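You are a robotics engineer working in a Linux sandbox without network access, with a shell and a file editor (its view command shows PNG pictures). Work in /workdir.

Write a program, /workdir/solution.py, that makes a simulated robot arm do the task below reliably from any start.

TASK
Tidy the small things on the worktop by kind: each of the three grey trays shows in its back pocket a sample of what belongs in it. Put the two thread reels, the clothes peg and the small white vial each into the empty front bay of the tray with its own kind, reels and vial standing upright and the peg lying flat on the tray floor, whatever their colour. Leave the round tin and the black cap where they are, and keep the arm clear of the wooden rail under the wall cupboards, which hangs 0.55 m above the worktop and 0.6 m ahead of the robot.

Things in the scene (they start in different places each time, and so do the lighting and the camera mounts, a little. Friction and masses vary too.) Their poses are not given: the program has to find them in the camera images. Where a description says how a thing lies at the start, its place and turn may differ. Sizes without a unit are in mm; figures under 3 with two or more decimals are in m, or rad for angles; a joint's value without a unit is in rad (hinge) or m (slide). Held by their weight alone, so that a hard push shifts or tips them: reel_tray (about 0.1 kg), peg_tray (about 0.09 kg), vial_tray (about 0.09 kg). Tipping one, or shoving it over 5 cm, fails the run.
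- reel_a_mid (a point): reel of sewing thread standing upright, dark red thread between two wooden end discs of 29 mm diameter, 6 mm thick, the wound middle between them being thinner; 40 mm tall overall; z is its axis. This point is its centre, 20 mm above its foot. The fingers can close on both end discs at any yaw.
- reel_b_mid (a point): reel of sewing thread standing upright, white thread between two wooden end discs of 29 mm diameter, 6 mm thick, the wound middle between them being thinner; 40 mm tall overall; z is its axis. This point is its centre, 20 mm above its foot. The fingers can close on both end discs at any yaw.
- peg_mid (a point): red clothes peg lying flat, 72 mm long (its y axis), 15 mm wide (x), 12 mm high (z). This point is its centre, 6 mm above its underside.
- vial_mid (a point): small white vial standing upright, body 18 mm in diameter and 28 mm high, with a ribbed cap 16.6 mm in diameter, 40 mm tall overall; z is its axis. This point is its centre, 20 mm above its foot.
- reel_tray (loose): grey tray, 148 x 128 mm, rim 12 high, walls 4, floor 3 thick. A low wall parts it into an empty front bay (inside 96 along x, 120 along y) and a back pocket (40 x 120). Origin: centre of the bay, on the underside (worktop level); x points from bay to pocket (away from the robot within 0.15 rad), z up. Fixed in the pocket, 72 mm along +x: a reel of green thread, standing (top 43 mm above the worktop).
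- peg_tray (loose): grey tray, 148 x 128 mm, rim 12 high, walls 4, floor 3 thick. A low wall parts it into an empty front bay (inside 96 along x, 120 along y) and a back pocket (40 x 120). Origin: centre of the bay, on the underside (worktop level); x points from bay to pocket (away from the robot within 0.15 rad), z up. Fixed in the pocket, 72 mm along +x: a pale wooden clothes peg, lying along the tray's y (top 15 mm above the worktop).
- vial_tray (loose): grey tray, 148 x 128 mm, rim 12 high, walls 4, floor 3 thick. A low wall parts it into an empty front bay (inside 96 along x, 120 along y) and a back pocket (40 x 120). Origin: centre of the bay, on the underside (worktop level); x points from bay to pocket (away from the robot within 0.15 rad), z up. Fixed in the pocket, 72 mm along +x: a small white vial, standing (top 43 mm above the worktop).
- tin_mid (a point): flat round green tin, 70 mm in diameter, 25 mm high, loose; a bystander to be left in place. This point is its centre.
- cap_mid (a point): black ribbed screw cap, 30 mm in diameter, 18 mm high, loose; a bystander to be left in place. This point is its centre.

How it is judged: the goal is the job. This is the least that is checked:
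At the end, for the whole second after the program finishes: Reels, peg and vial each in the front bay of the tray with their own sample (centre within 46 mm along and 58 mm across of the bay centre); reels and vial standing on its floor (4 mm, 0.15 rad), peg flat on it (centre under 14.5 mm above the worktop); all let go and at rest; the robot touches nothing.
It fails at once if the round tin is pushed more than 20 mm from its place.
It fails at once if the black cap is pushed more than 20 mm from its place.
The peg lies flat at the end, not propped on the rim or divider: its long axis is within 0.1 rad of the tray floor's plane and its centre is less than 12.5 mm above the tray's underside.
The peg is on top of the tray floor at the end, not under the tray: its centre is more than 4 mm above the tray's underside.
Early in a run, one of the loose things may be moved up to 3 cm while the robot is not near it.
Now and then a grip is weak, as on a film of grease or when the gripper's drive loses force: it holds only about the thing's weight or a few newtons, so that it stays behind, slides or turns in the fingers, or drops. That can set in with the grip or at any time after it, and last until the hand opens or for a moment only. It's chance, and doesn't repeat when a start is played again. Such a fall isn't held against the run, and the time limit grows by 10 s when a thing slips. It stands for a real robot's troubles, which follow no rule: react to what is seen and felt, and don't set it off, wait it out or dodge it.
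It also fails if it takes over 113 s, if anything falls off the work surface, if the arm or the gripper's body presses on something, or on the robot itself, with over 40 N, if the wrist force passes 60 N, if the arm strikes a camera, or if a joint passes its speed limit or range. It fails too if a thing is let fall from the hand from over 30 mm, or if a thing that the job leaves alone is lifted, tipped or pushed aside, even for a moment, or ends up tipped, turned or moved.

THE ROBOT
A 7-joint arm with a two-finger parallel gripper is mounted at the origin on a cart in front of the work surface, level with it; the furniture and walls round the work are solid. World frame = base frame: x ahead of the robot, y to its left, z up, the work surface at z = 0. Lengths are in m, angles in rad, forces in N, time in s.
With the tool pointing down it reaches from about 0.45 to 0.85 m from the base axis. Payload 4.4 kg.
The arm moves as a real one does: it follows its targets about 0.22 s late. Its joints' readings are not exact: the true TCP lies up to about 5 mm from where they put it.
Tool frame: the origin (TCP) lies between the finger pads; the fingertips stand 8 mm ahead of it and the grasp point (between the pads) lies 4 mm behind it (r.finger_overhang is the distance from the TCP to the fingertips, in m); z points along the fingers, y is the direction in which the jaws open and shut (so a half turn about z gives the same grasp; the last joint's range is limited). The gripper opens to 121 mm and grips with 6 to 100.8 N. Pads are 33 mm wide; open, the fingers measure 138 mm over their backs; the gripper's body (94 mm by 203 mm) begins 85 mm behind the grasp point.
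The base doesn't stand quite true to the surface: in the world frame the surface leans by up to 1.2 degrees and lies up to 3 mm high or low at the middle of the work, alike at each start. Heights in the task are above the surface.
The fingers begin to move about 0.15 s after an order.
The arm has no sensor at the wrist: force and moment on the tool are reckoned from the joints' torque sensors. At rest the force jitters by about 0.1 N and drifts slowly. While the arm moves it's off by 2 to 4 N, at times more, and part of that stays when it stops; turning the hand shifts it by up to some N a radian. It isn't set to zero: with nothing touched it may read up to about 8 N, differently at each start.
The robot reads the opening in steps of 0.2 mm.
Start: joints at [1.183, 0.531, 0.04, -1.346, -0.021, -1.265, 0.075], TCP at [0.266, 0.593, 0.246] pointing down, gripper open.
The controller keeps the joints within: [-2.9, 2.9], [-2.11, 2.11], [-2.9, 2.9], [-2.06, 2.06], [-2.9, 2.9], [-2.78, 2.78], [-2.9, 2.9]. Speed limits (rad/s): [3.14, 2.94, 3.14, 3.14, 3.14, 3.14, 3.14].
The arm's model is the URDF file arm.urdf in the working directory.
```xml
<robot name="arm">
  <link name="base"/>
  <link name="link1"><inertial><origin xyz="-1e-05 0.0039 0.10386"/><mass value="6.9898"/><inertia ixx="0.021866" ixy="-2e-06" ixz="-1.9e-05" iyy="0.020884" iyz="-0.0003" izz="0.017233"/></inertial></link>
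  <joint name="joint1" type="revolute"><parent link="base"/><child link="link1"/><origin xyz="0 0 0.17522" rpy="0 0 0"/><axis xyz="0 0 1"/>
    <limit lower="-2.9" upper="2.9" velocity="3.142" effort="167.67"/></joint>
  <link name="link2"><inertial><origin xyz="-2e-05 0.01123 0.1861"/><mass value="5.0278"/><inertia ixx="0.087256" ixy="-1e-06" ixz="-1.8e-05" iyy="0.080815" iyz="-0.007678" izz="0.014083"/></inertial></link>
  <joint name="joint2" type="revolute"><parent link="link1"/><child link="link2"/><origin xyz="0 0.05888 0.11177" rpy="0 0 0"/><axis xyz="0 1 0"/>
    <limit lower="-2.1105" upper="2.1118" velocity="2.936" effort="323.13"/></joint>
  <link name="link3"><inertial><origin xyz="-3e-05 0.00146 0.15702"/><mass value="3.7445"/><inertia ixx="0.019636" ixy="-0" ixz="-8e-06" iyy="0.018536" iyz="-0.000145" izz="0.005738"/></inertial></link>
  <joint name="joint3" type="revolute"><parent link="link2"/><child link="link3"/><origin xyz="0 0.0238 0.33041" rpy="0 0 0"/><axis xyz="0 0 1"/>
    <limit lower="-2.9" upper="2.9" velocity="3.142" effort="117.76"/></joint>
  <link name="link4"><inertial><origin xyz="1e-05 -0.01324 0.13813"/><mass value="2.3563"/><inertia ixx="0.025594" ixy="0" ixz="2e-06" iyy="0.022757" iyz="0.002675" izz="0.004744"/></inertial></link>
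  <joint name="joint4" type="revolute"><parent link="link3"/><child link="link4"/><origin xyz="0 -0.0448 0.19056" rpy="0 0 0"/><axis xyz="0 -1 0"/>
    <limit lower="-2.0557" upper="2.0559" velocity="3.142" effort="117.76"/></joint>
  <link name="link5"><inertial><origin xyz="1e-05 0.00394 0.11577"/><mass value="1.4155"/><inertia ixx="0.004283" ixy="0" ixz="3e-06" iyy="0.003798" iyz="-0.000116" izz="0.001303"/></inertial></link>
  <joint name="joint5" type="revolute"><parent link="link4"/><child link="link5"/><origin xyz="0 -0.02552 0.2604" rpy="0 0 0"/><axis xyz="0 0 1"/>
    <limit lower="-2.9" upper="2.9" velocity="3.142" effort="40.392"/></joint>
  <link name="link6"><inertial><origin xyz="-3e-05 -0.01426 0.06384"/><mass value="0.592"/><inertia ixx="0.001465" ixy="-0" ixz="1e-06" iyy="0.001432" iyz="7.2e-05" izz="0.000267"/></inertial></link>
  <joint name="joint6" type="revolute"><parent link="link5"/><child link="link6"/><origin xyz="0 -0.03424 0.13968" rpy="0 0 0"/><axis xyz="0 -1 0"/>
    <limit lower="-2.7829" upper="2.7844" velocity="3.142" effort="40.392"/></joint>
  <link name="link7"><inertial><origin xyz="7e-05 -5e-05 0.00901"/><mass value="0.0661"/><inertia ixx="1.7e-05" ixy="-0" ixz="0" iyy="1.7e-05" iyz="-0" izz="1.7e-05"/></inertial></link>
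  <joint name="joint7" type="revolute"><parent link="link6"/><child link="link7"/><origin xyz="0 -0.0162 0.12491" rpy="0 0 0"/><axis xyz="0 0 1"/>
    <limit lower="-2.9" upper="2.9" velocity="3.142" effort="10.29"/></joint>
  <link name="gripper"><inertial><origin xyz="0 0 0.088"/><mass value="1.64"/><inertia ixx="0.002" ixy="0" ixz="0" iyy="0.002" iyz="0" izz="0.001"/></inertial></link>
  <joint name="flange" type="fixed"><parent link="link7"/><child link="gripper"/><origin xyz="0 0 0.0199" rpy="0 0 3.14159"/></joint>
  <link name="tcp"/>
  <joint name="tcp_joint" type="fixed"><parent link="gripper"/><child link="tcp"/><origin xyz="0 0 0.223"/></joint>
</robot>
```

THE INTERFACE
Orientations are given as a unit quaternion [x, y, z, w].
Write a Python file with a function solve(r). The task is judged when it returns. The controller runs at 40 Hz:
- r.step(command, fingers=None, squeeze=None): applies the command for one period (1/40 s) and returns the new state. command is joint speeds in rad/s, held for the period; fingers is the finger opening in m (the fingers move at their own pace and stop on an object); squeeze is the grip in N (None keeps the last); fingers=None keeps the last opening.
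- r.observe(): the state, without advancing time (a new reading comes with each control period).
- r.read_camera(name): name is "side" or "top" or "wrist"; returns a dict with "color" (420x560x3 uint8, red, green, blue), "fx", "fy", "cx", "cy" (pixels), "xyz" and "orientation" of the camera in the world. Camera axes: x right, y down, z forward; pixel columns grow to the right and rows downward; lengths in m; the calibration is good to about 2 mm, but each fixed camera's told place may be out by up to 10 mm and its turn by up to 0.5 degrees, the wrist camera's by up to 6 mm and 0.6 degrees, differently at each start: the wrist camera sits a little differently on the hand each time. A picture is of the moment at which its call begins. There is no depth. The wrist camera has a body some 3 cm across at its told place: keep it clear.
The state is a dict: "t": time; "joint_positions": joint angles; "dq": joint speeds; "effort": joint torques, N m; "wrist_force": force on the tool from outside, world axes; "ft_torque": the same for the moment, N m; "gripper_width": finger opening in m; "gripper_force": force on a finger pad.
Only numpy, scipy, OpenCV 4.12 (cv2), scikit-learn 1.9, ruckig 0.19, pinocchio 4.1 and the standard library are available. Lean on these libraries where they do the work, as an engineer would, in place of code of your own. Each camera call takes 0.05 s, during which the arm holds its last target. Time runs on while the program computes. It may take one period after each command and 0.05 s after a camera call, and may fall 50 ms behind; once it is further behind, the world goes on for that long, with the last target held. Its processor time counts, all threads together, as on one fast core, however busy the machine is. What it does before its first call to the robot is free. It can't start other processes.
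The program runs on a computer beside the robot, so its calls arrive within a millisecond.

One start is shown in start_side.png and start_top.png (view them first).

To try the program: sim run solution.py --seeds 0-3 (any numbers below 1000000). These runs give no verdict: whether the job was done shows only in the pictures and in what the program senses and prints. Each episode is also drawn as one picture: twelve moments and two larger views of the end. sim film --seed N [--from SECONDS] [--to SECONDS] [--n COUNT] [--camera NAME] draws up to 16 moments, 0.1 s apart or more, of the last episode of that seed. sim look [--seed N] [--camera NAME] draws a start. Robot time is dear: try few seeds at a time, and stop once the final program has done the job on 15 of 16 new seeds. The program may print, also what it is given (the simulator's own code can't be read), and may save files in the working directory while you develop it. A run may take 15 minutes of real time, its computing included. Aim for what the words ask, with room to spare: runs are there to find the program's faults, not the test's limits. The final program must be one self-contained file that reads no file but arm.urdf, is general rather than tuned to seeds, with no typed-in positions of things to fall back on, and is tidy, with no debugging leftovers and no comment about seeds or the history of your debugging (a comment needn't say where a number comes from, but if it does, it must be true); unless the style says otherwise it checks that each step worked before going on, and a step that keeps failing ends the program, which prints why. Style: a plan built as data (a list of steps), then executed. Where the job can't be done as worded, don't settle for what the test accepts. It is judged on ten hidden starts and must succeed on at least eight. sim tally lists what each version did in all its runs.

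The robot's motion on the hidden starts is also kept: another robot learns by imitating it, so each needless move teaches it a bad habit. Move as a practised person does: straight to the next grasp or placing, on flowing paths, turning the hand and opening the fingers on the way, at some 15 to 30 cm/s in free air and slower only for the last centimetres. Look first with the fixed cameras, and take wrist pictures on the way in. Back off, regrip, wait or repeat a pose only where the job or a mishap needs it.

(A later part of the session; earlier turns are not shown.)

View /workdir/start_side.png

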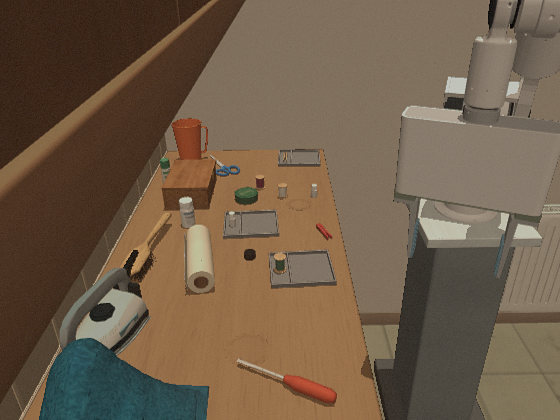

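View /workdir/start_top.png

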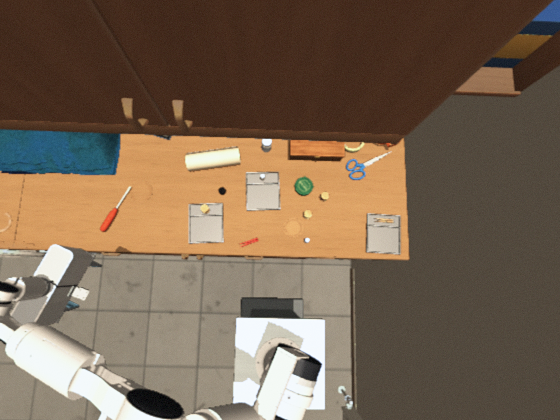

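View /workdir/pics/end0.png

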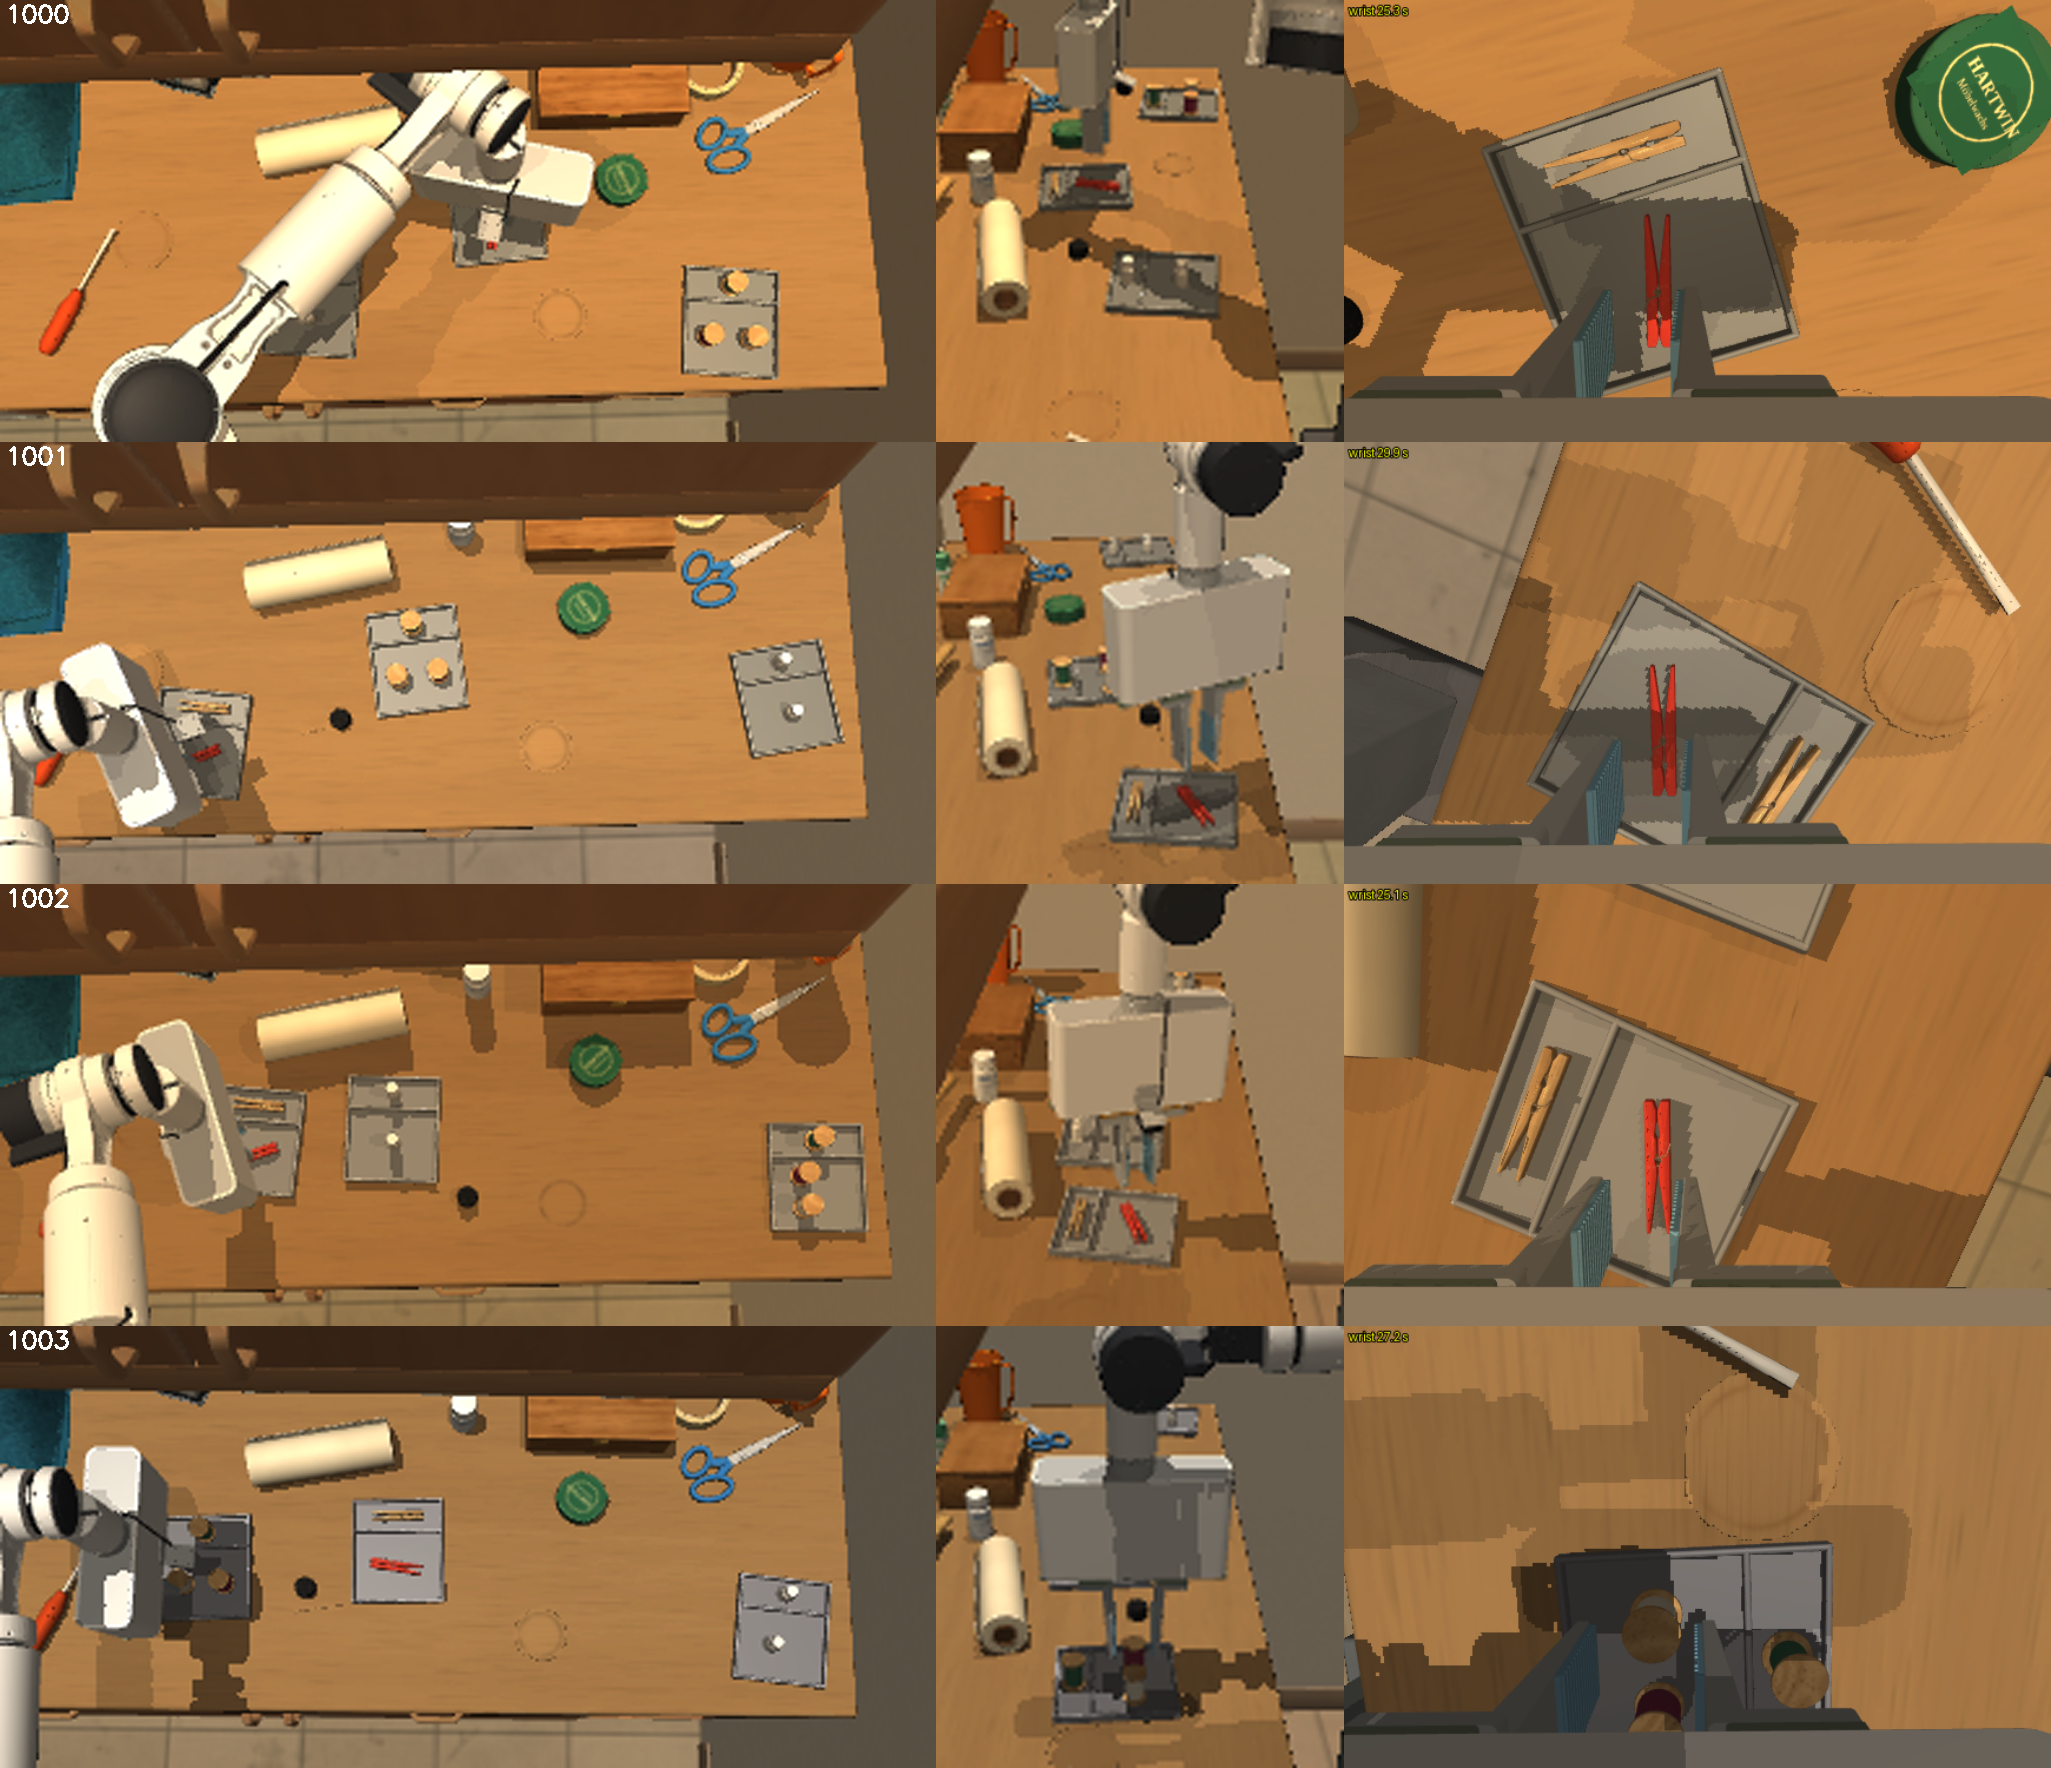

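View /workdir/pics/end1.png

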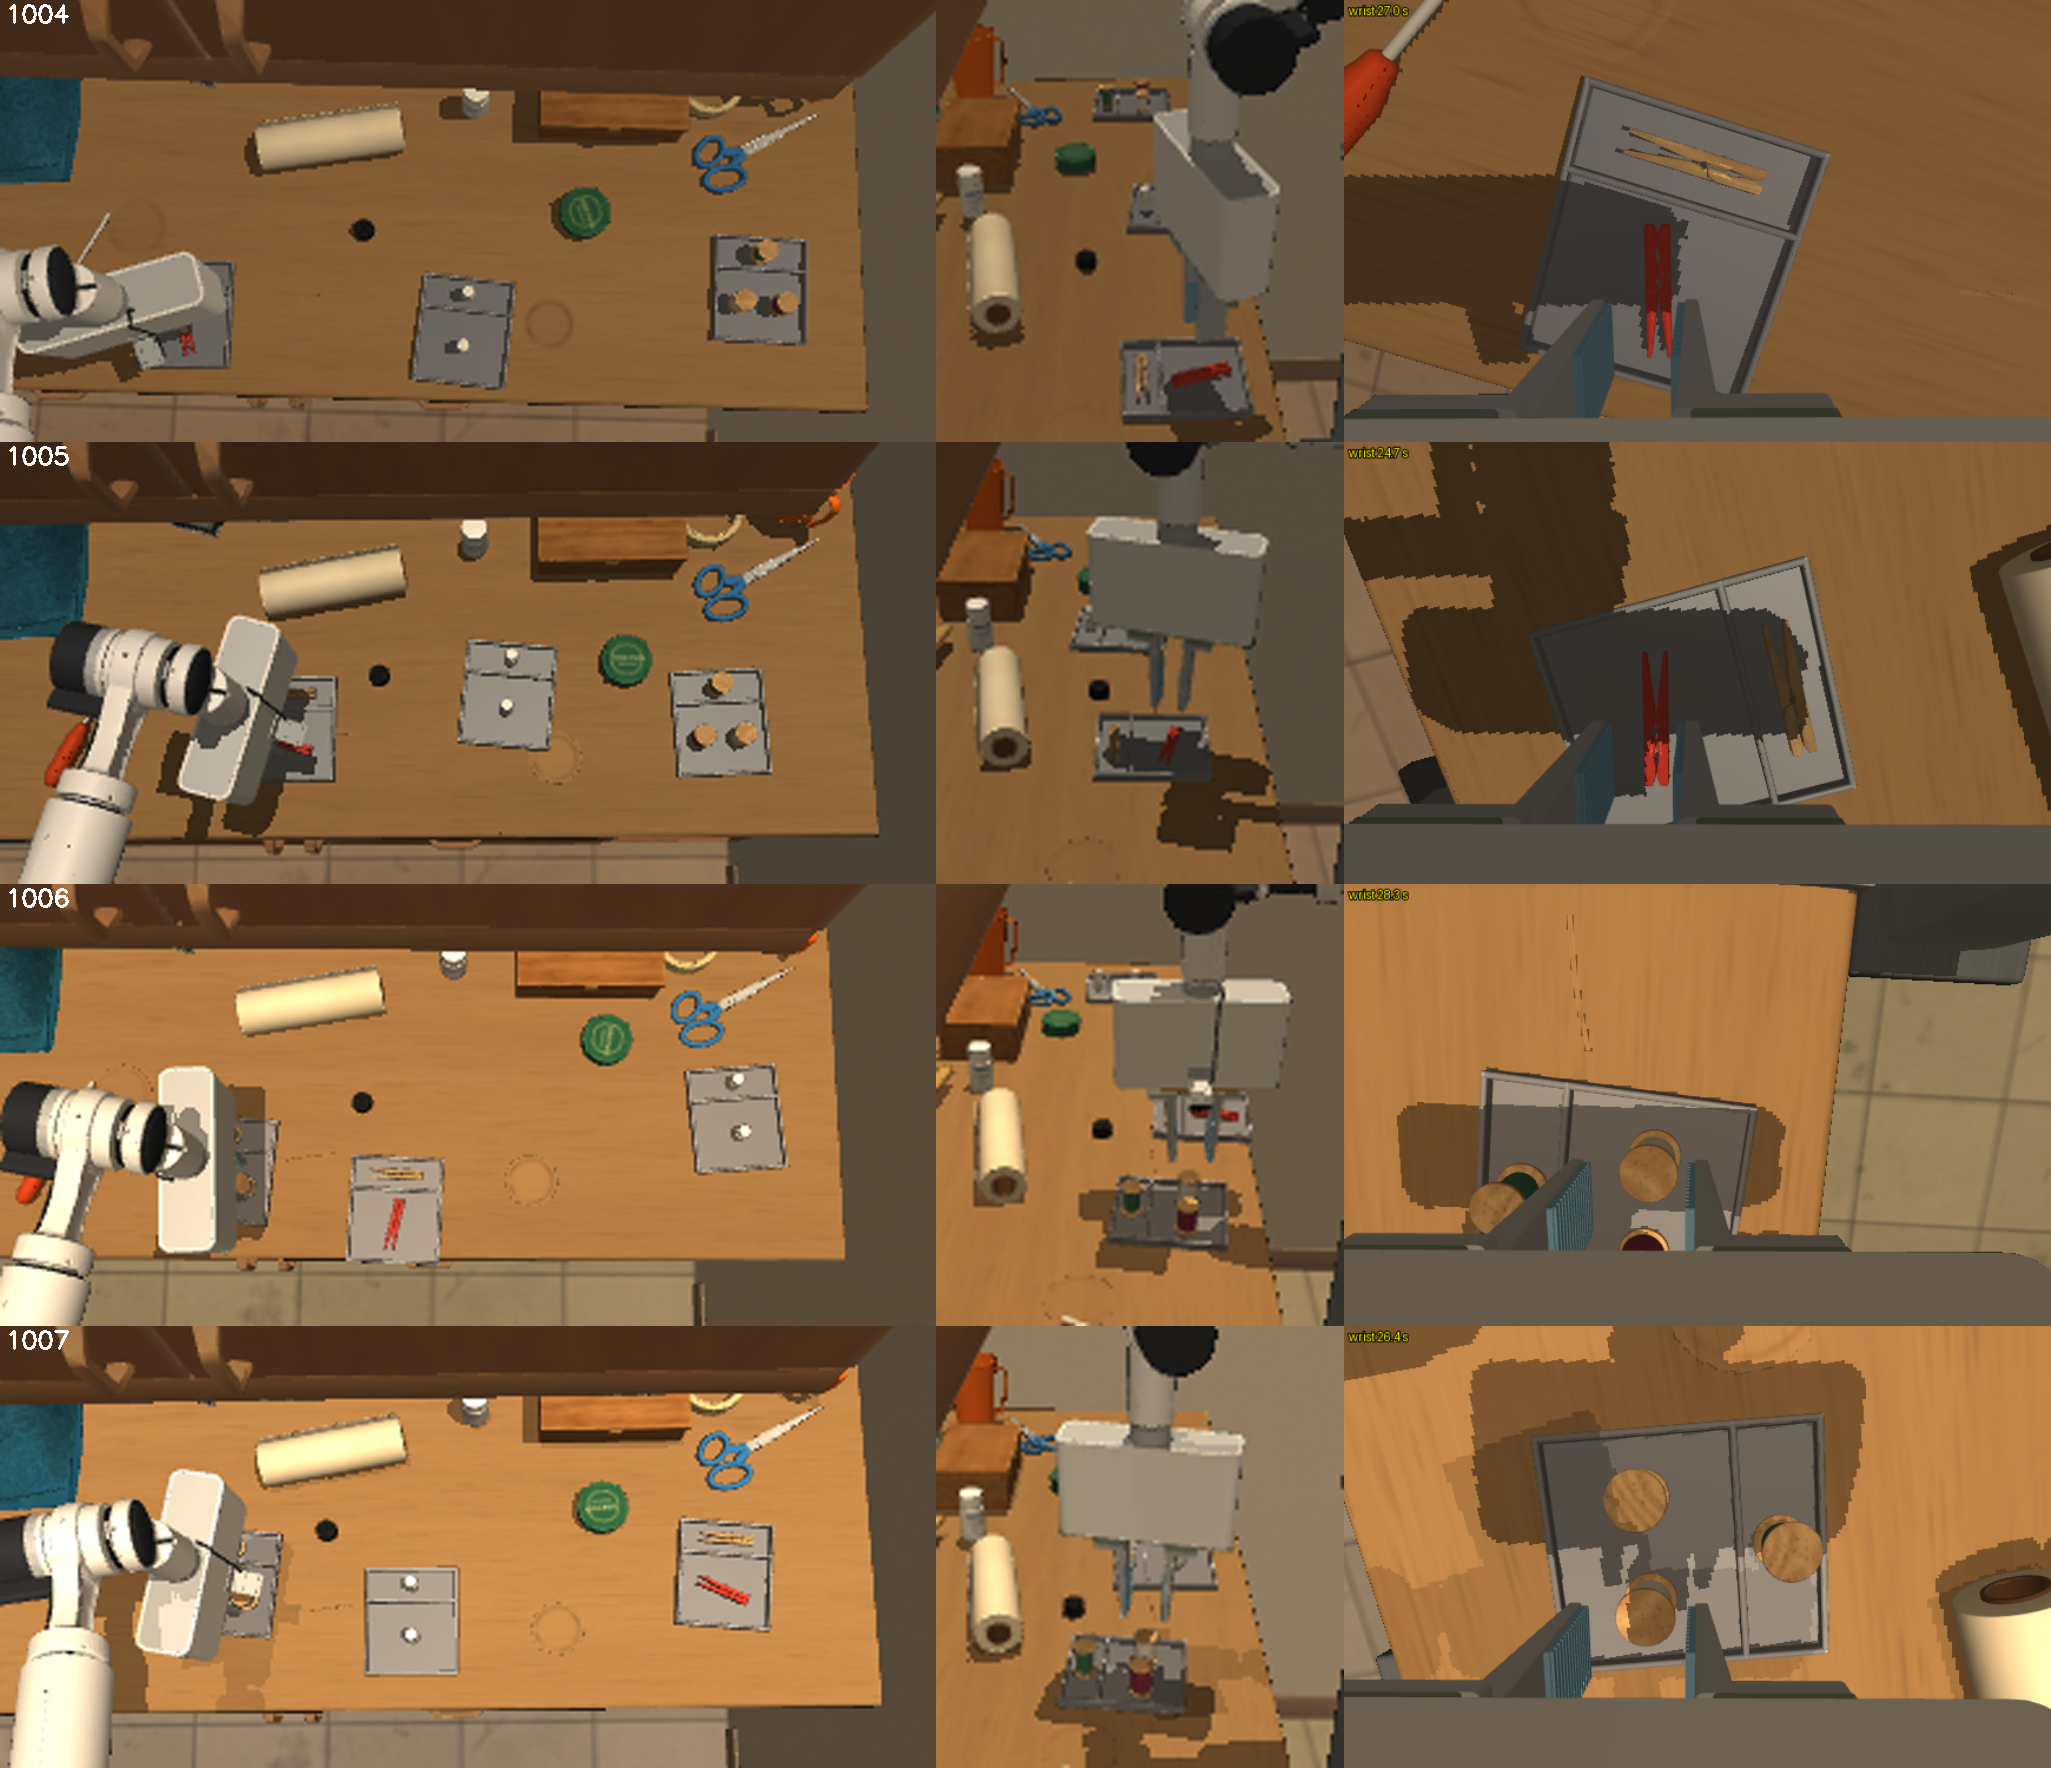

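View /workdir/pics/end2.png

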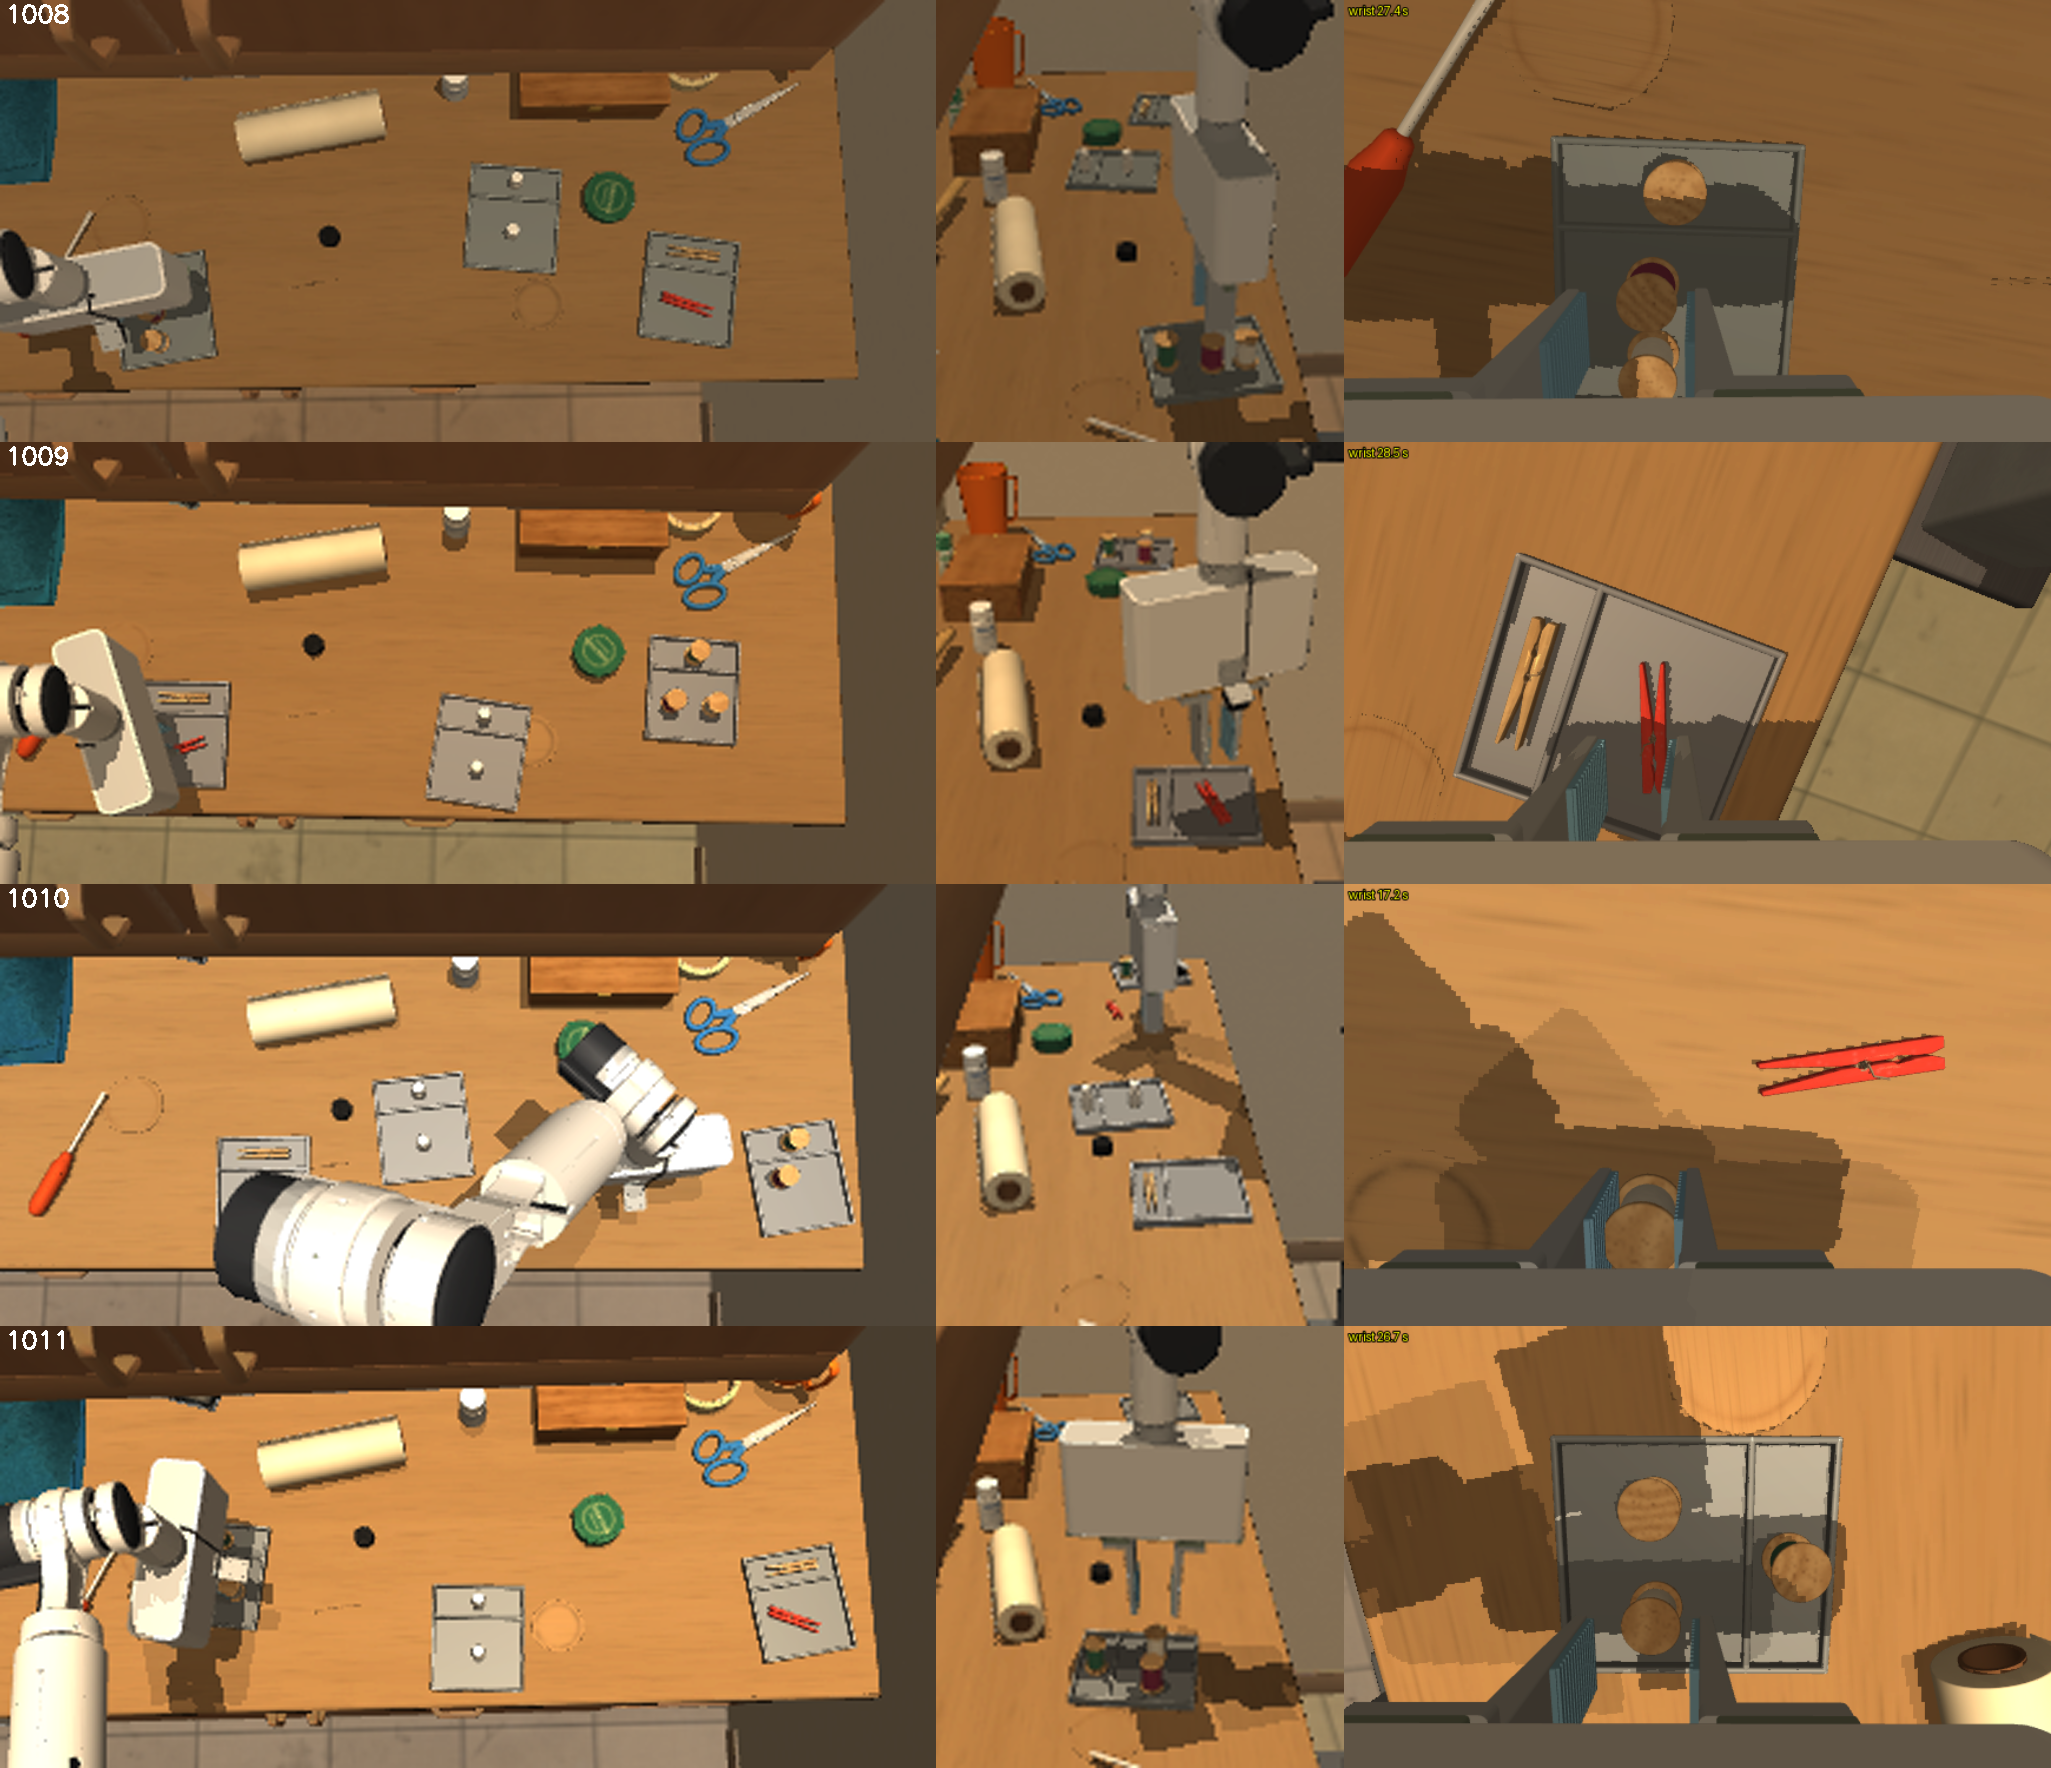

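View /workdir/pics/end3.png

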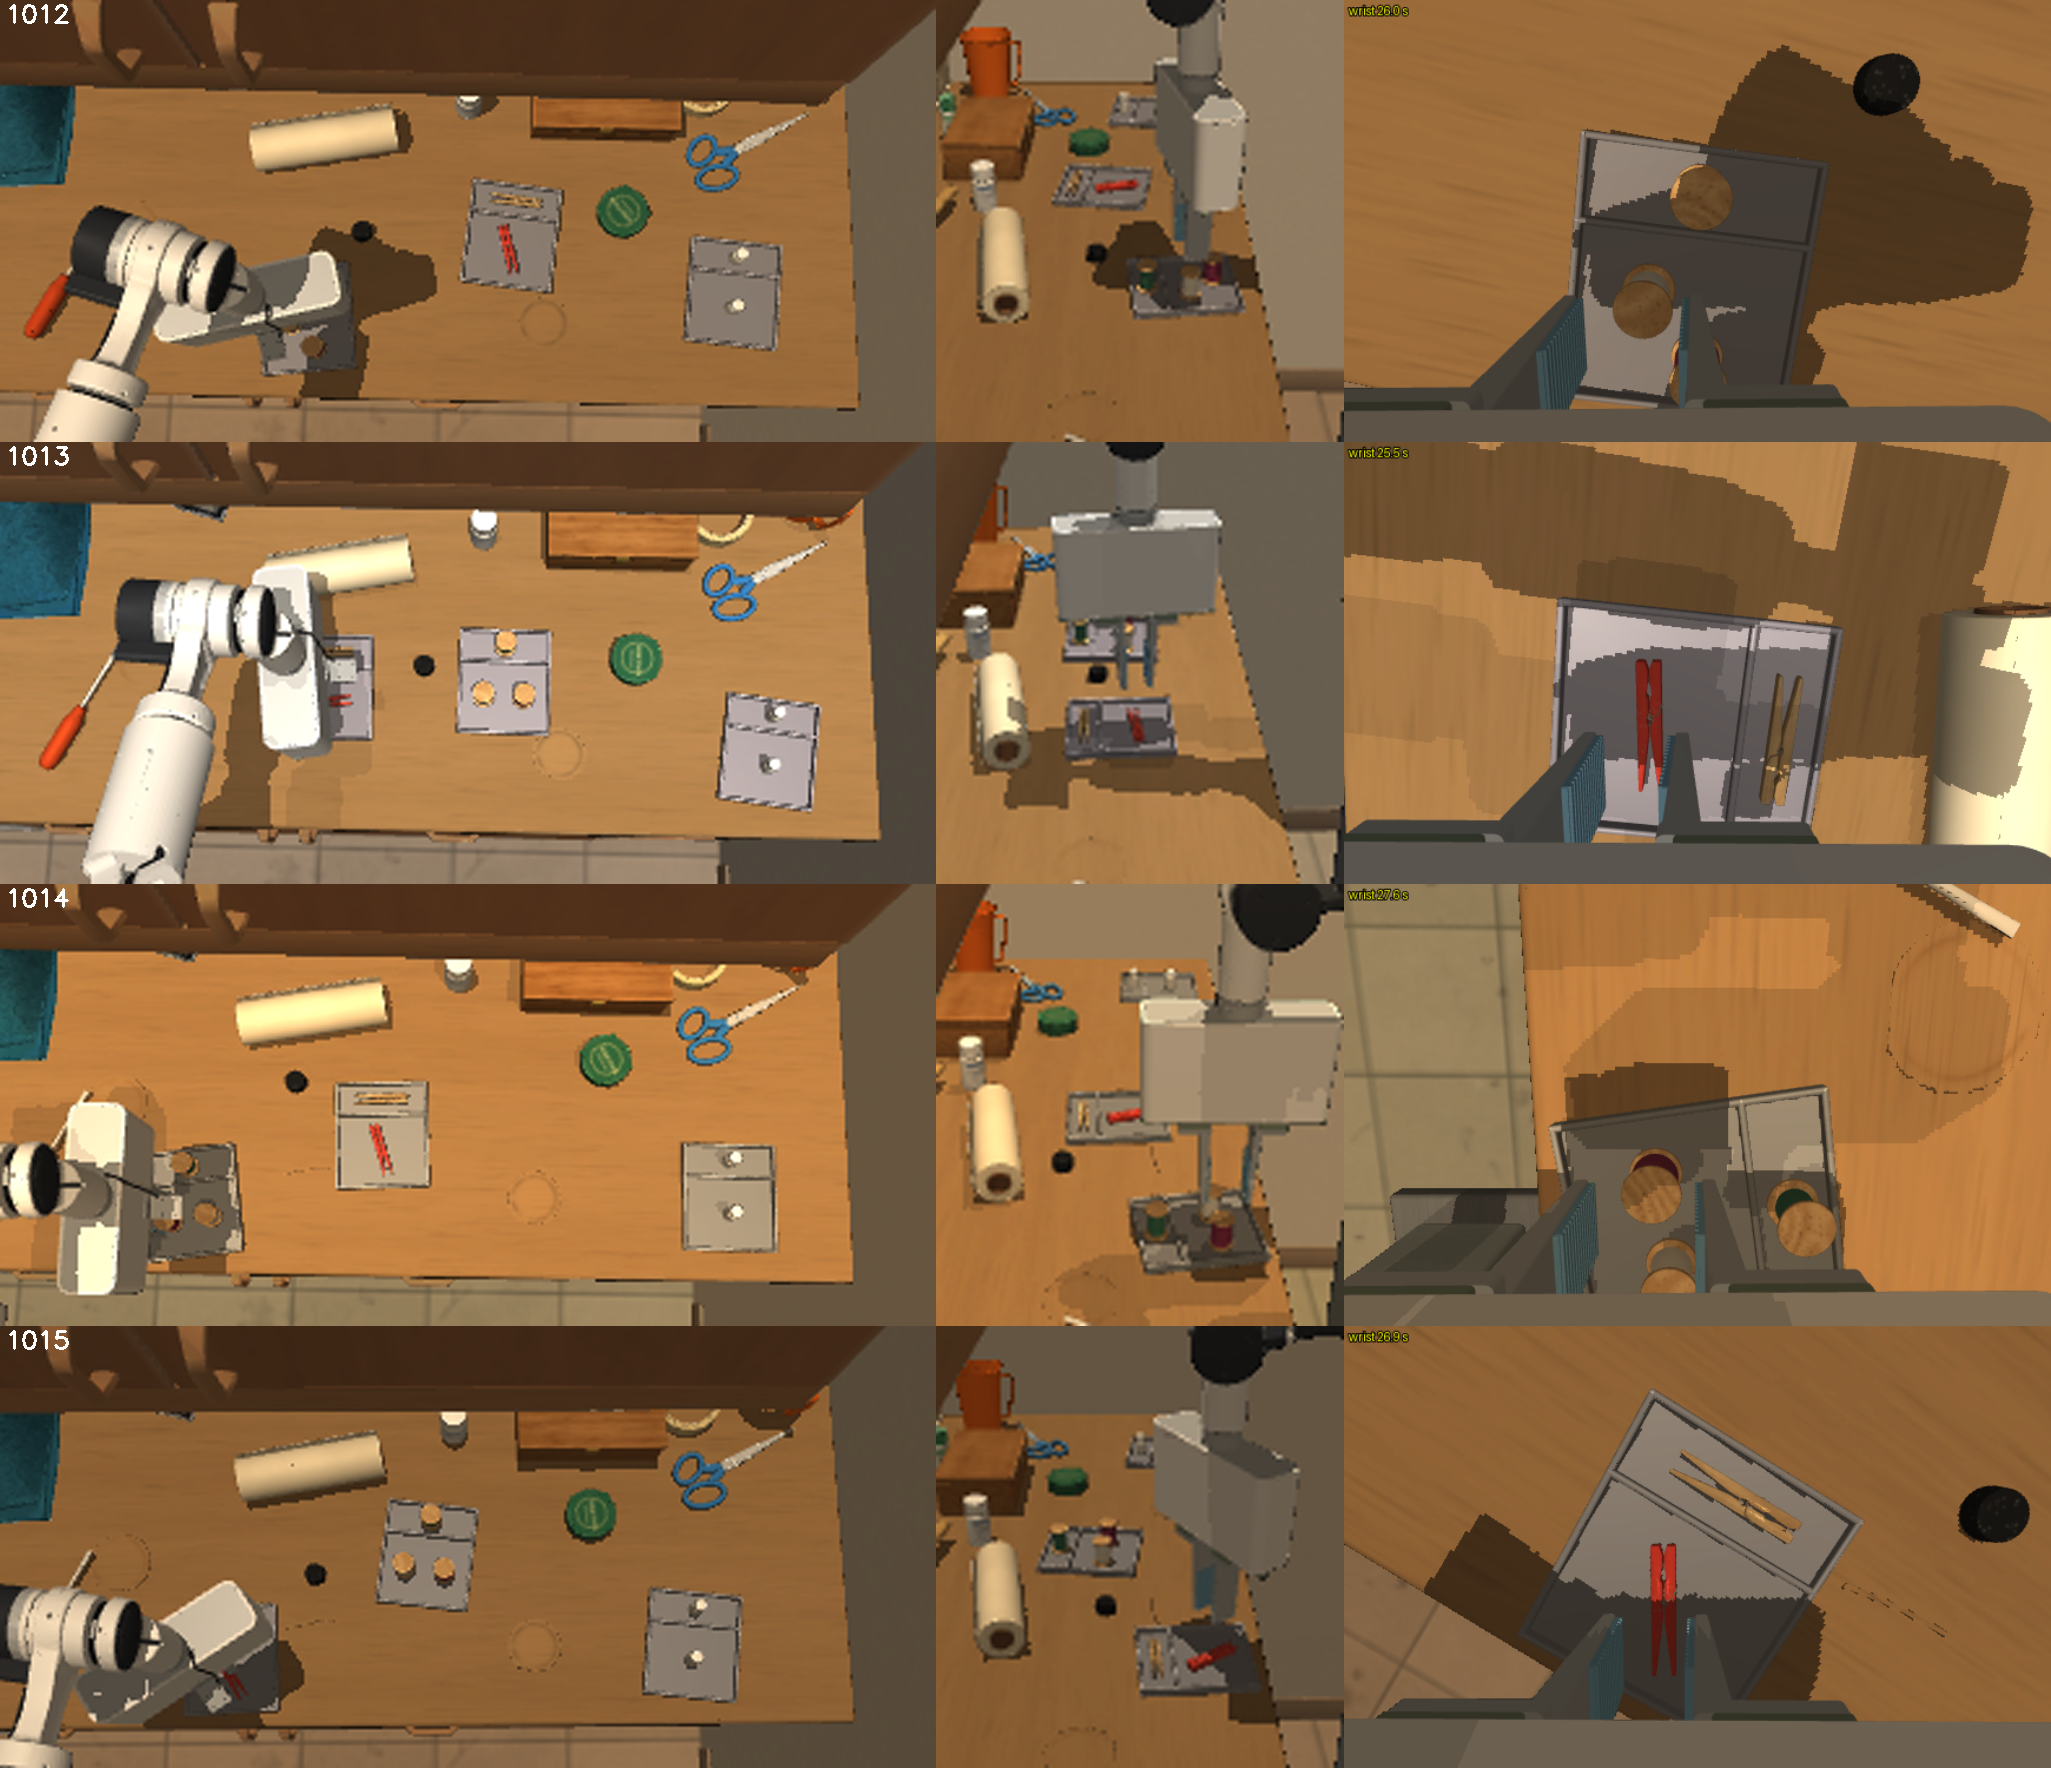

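```bash
cd /workdir; a=$(sim film --seed 1010 --from 11.5 --to 14.5 --n 12 --camera top | awk '{print $2}'); cp $a pics/f1.png; b=$(sim film --seed 1010 --from 11.5 --to 14.5 --n 12 --camera wrist | awk '{print $2}'); cp $b pics/f2.png; c=$(sim film --seed 1001 --from 20.5 --to 26 --n 12 --camera wrist | awk '{print $2}'); cp $c pics/f3.png; rm -f trial.py out.txt mock.txt; grep -n -i "seed\|pickle\|open(" solution.py; sim tally | tail -1
```

View /workdir/pics/f1.png

View /workdir/pics/f2.png

View /workdir/pics/f3.png

```text
1170:    def lay_in_the_open(self, thing):
version 10, solution.py as it stands: 16 runs, on seeds 1000-1015; peak wrist force 22 N, highest fall 2 mm, largest shift of a thing to be left alone 0 mm
```

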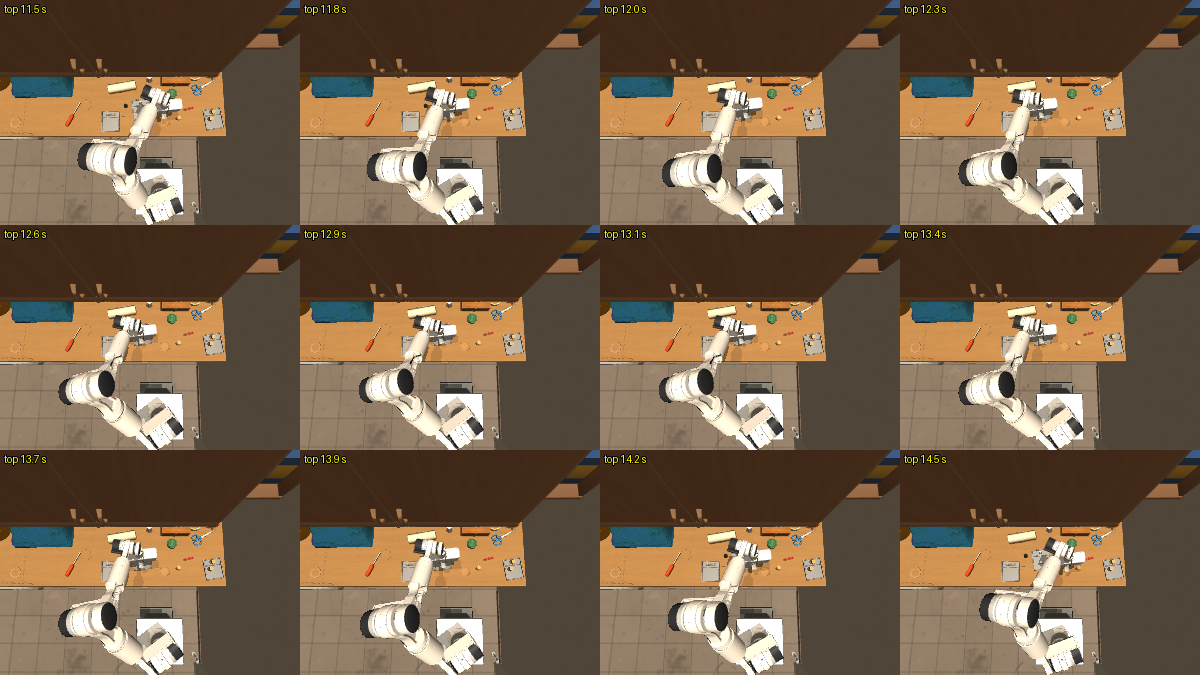

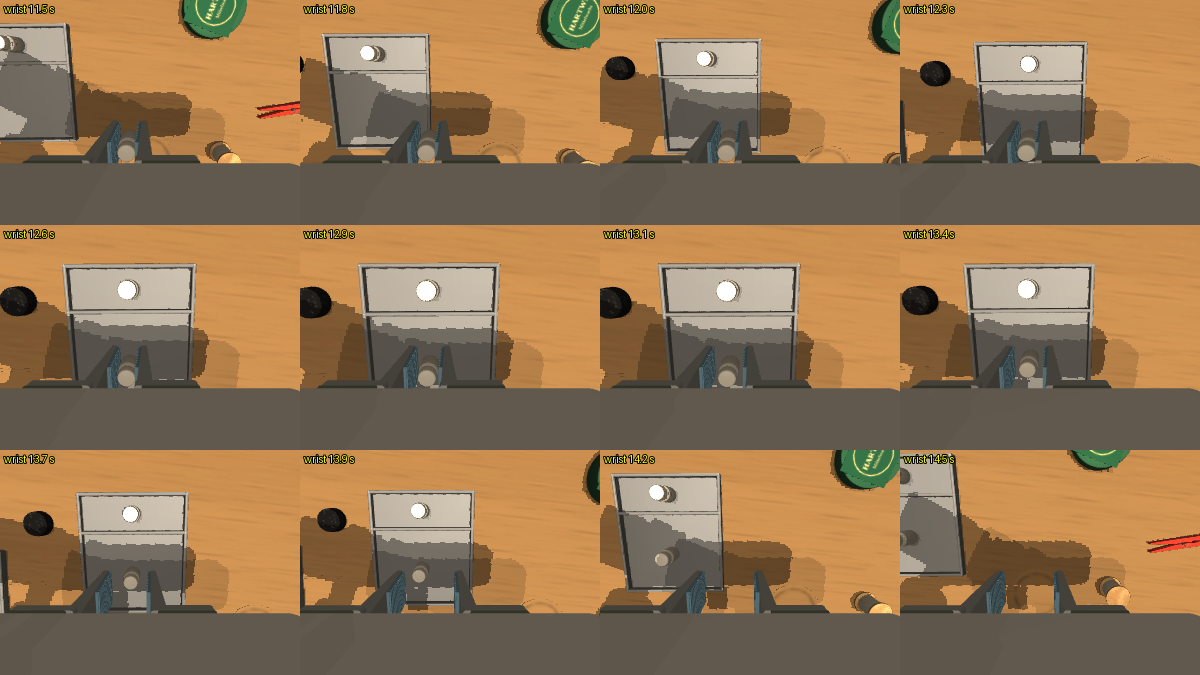

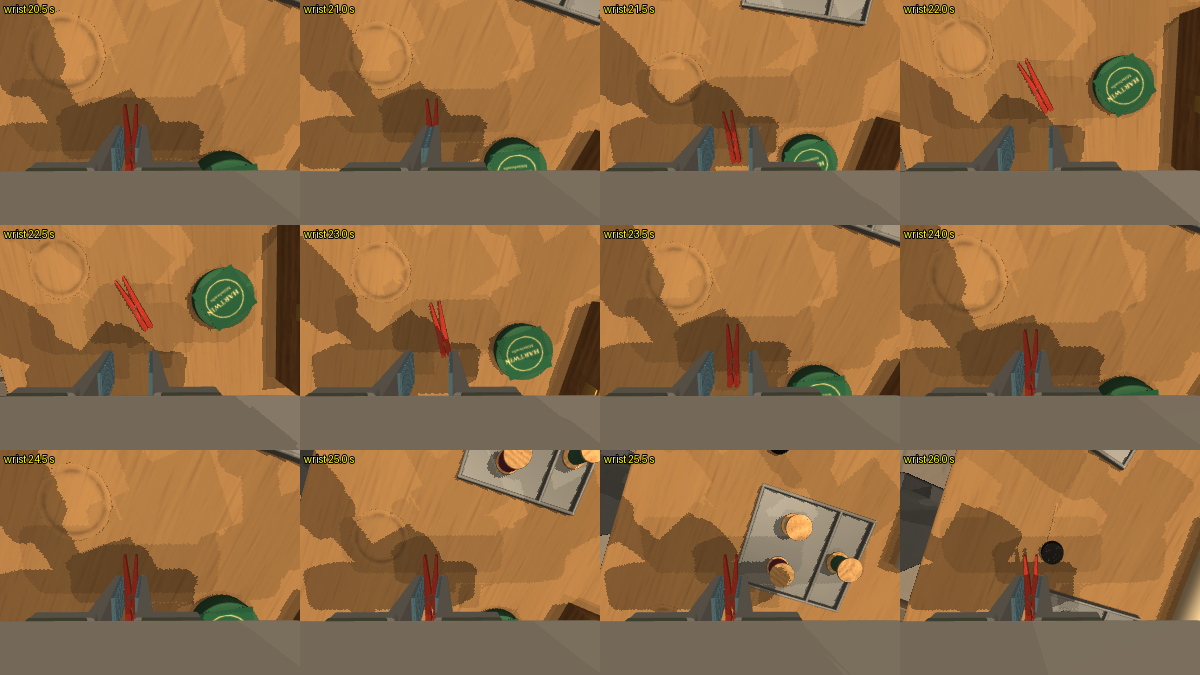

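```bash
cd /workdir; b=$(sim film --seed 1010 --from 6.5 --to 9.3 --n 12 --camera wrist | awk '{print $2}'); cp $b pics/f2.png
```

View /workdir/pics/f2.png

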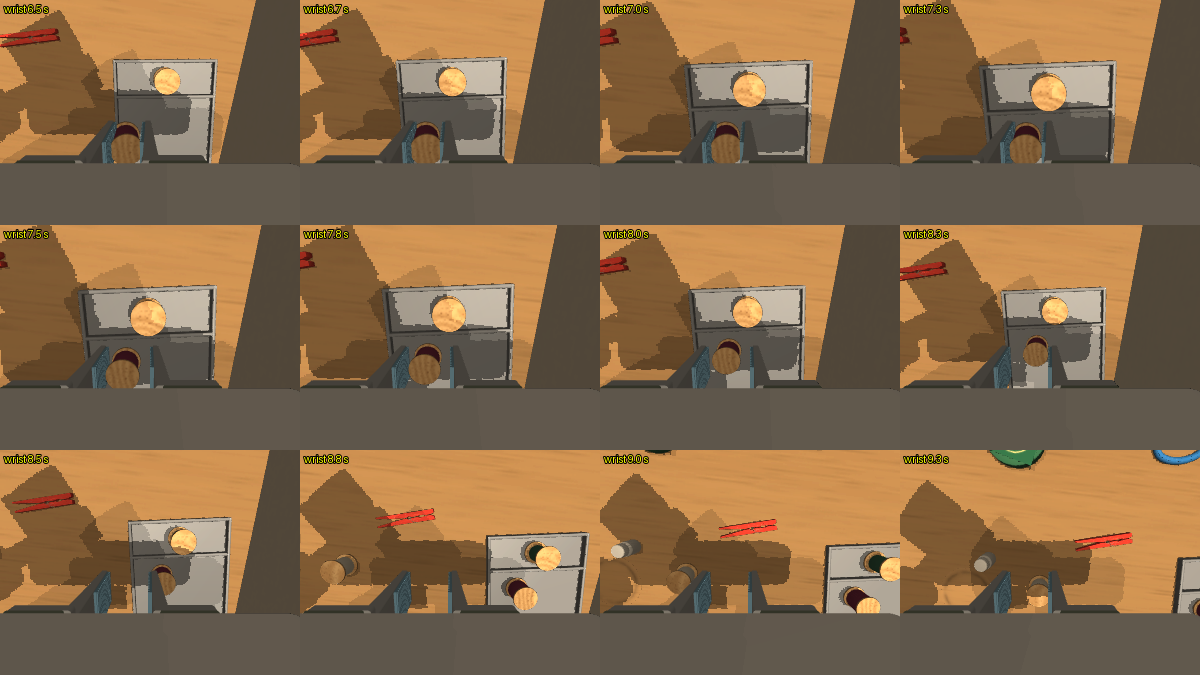

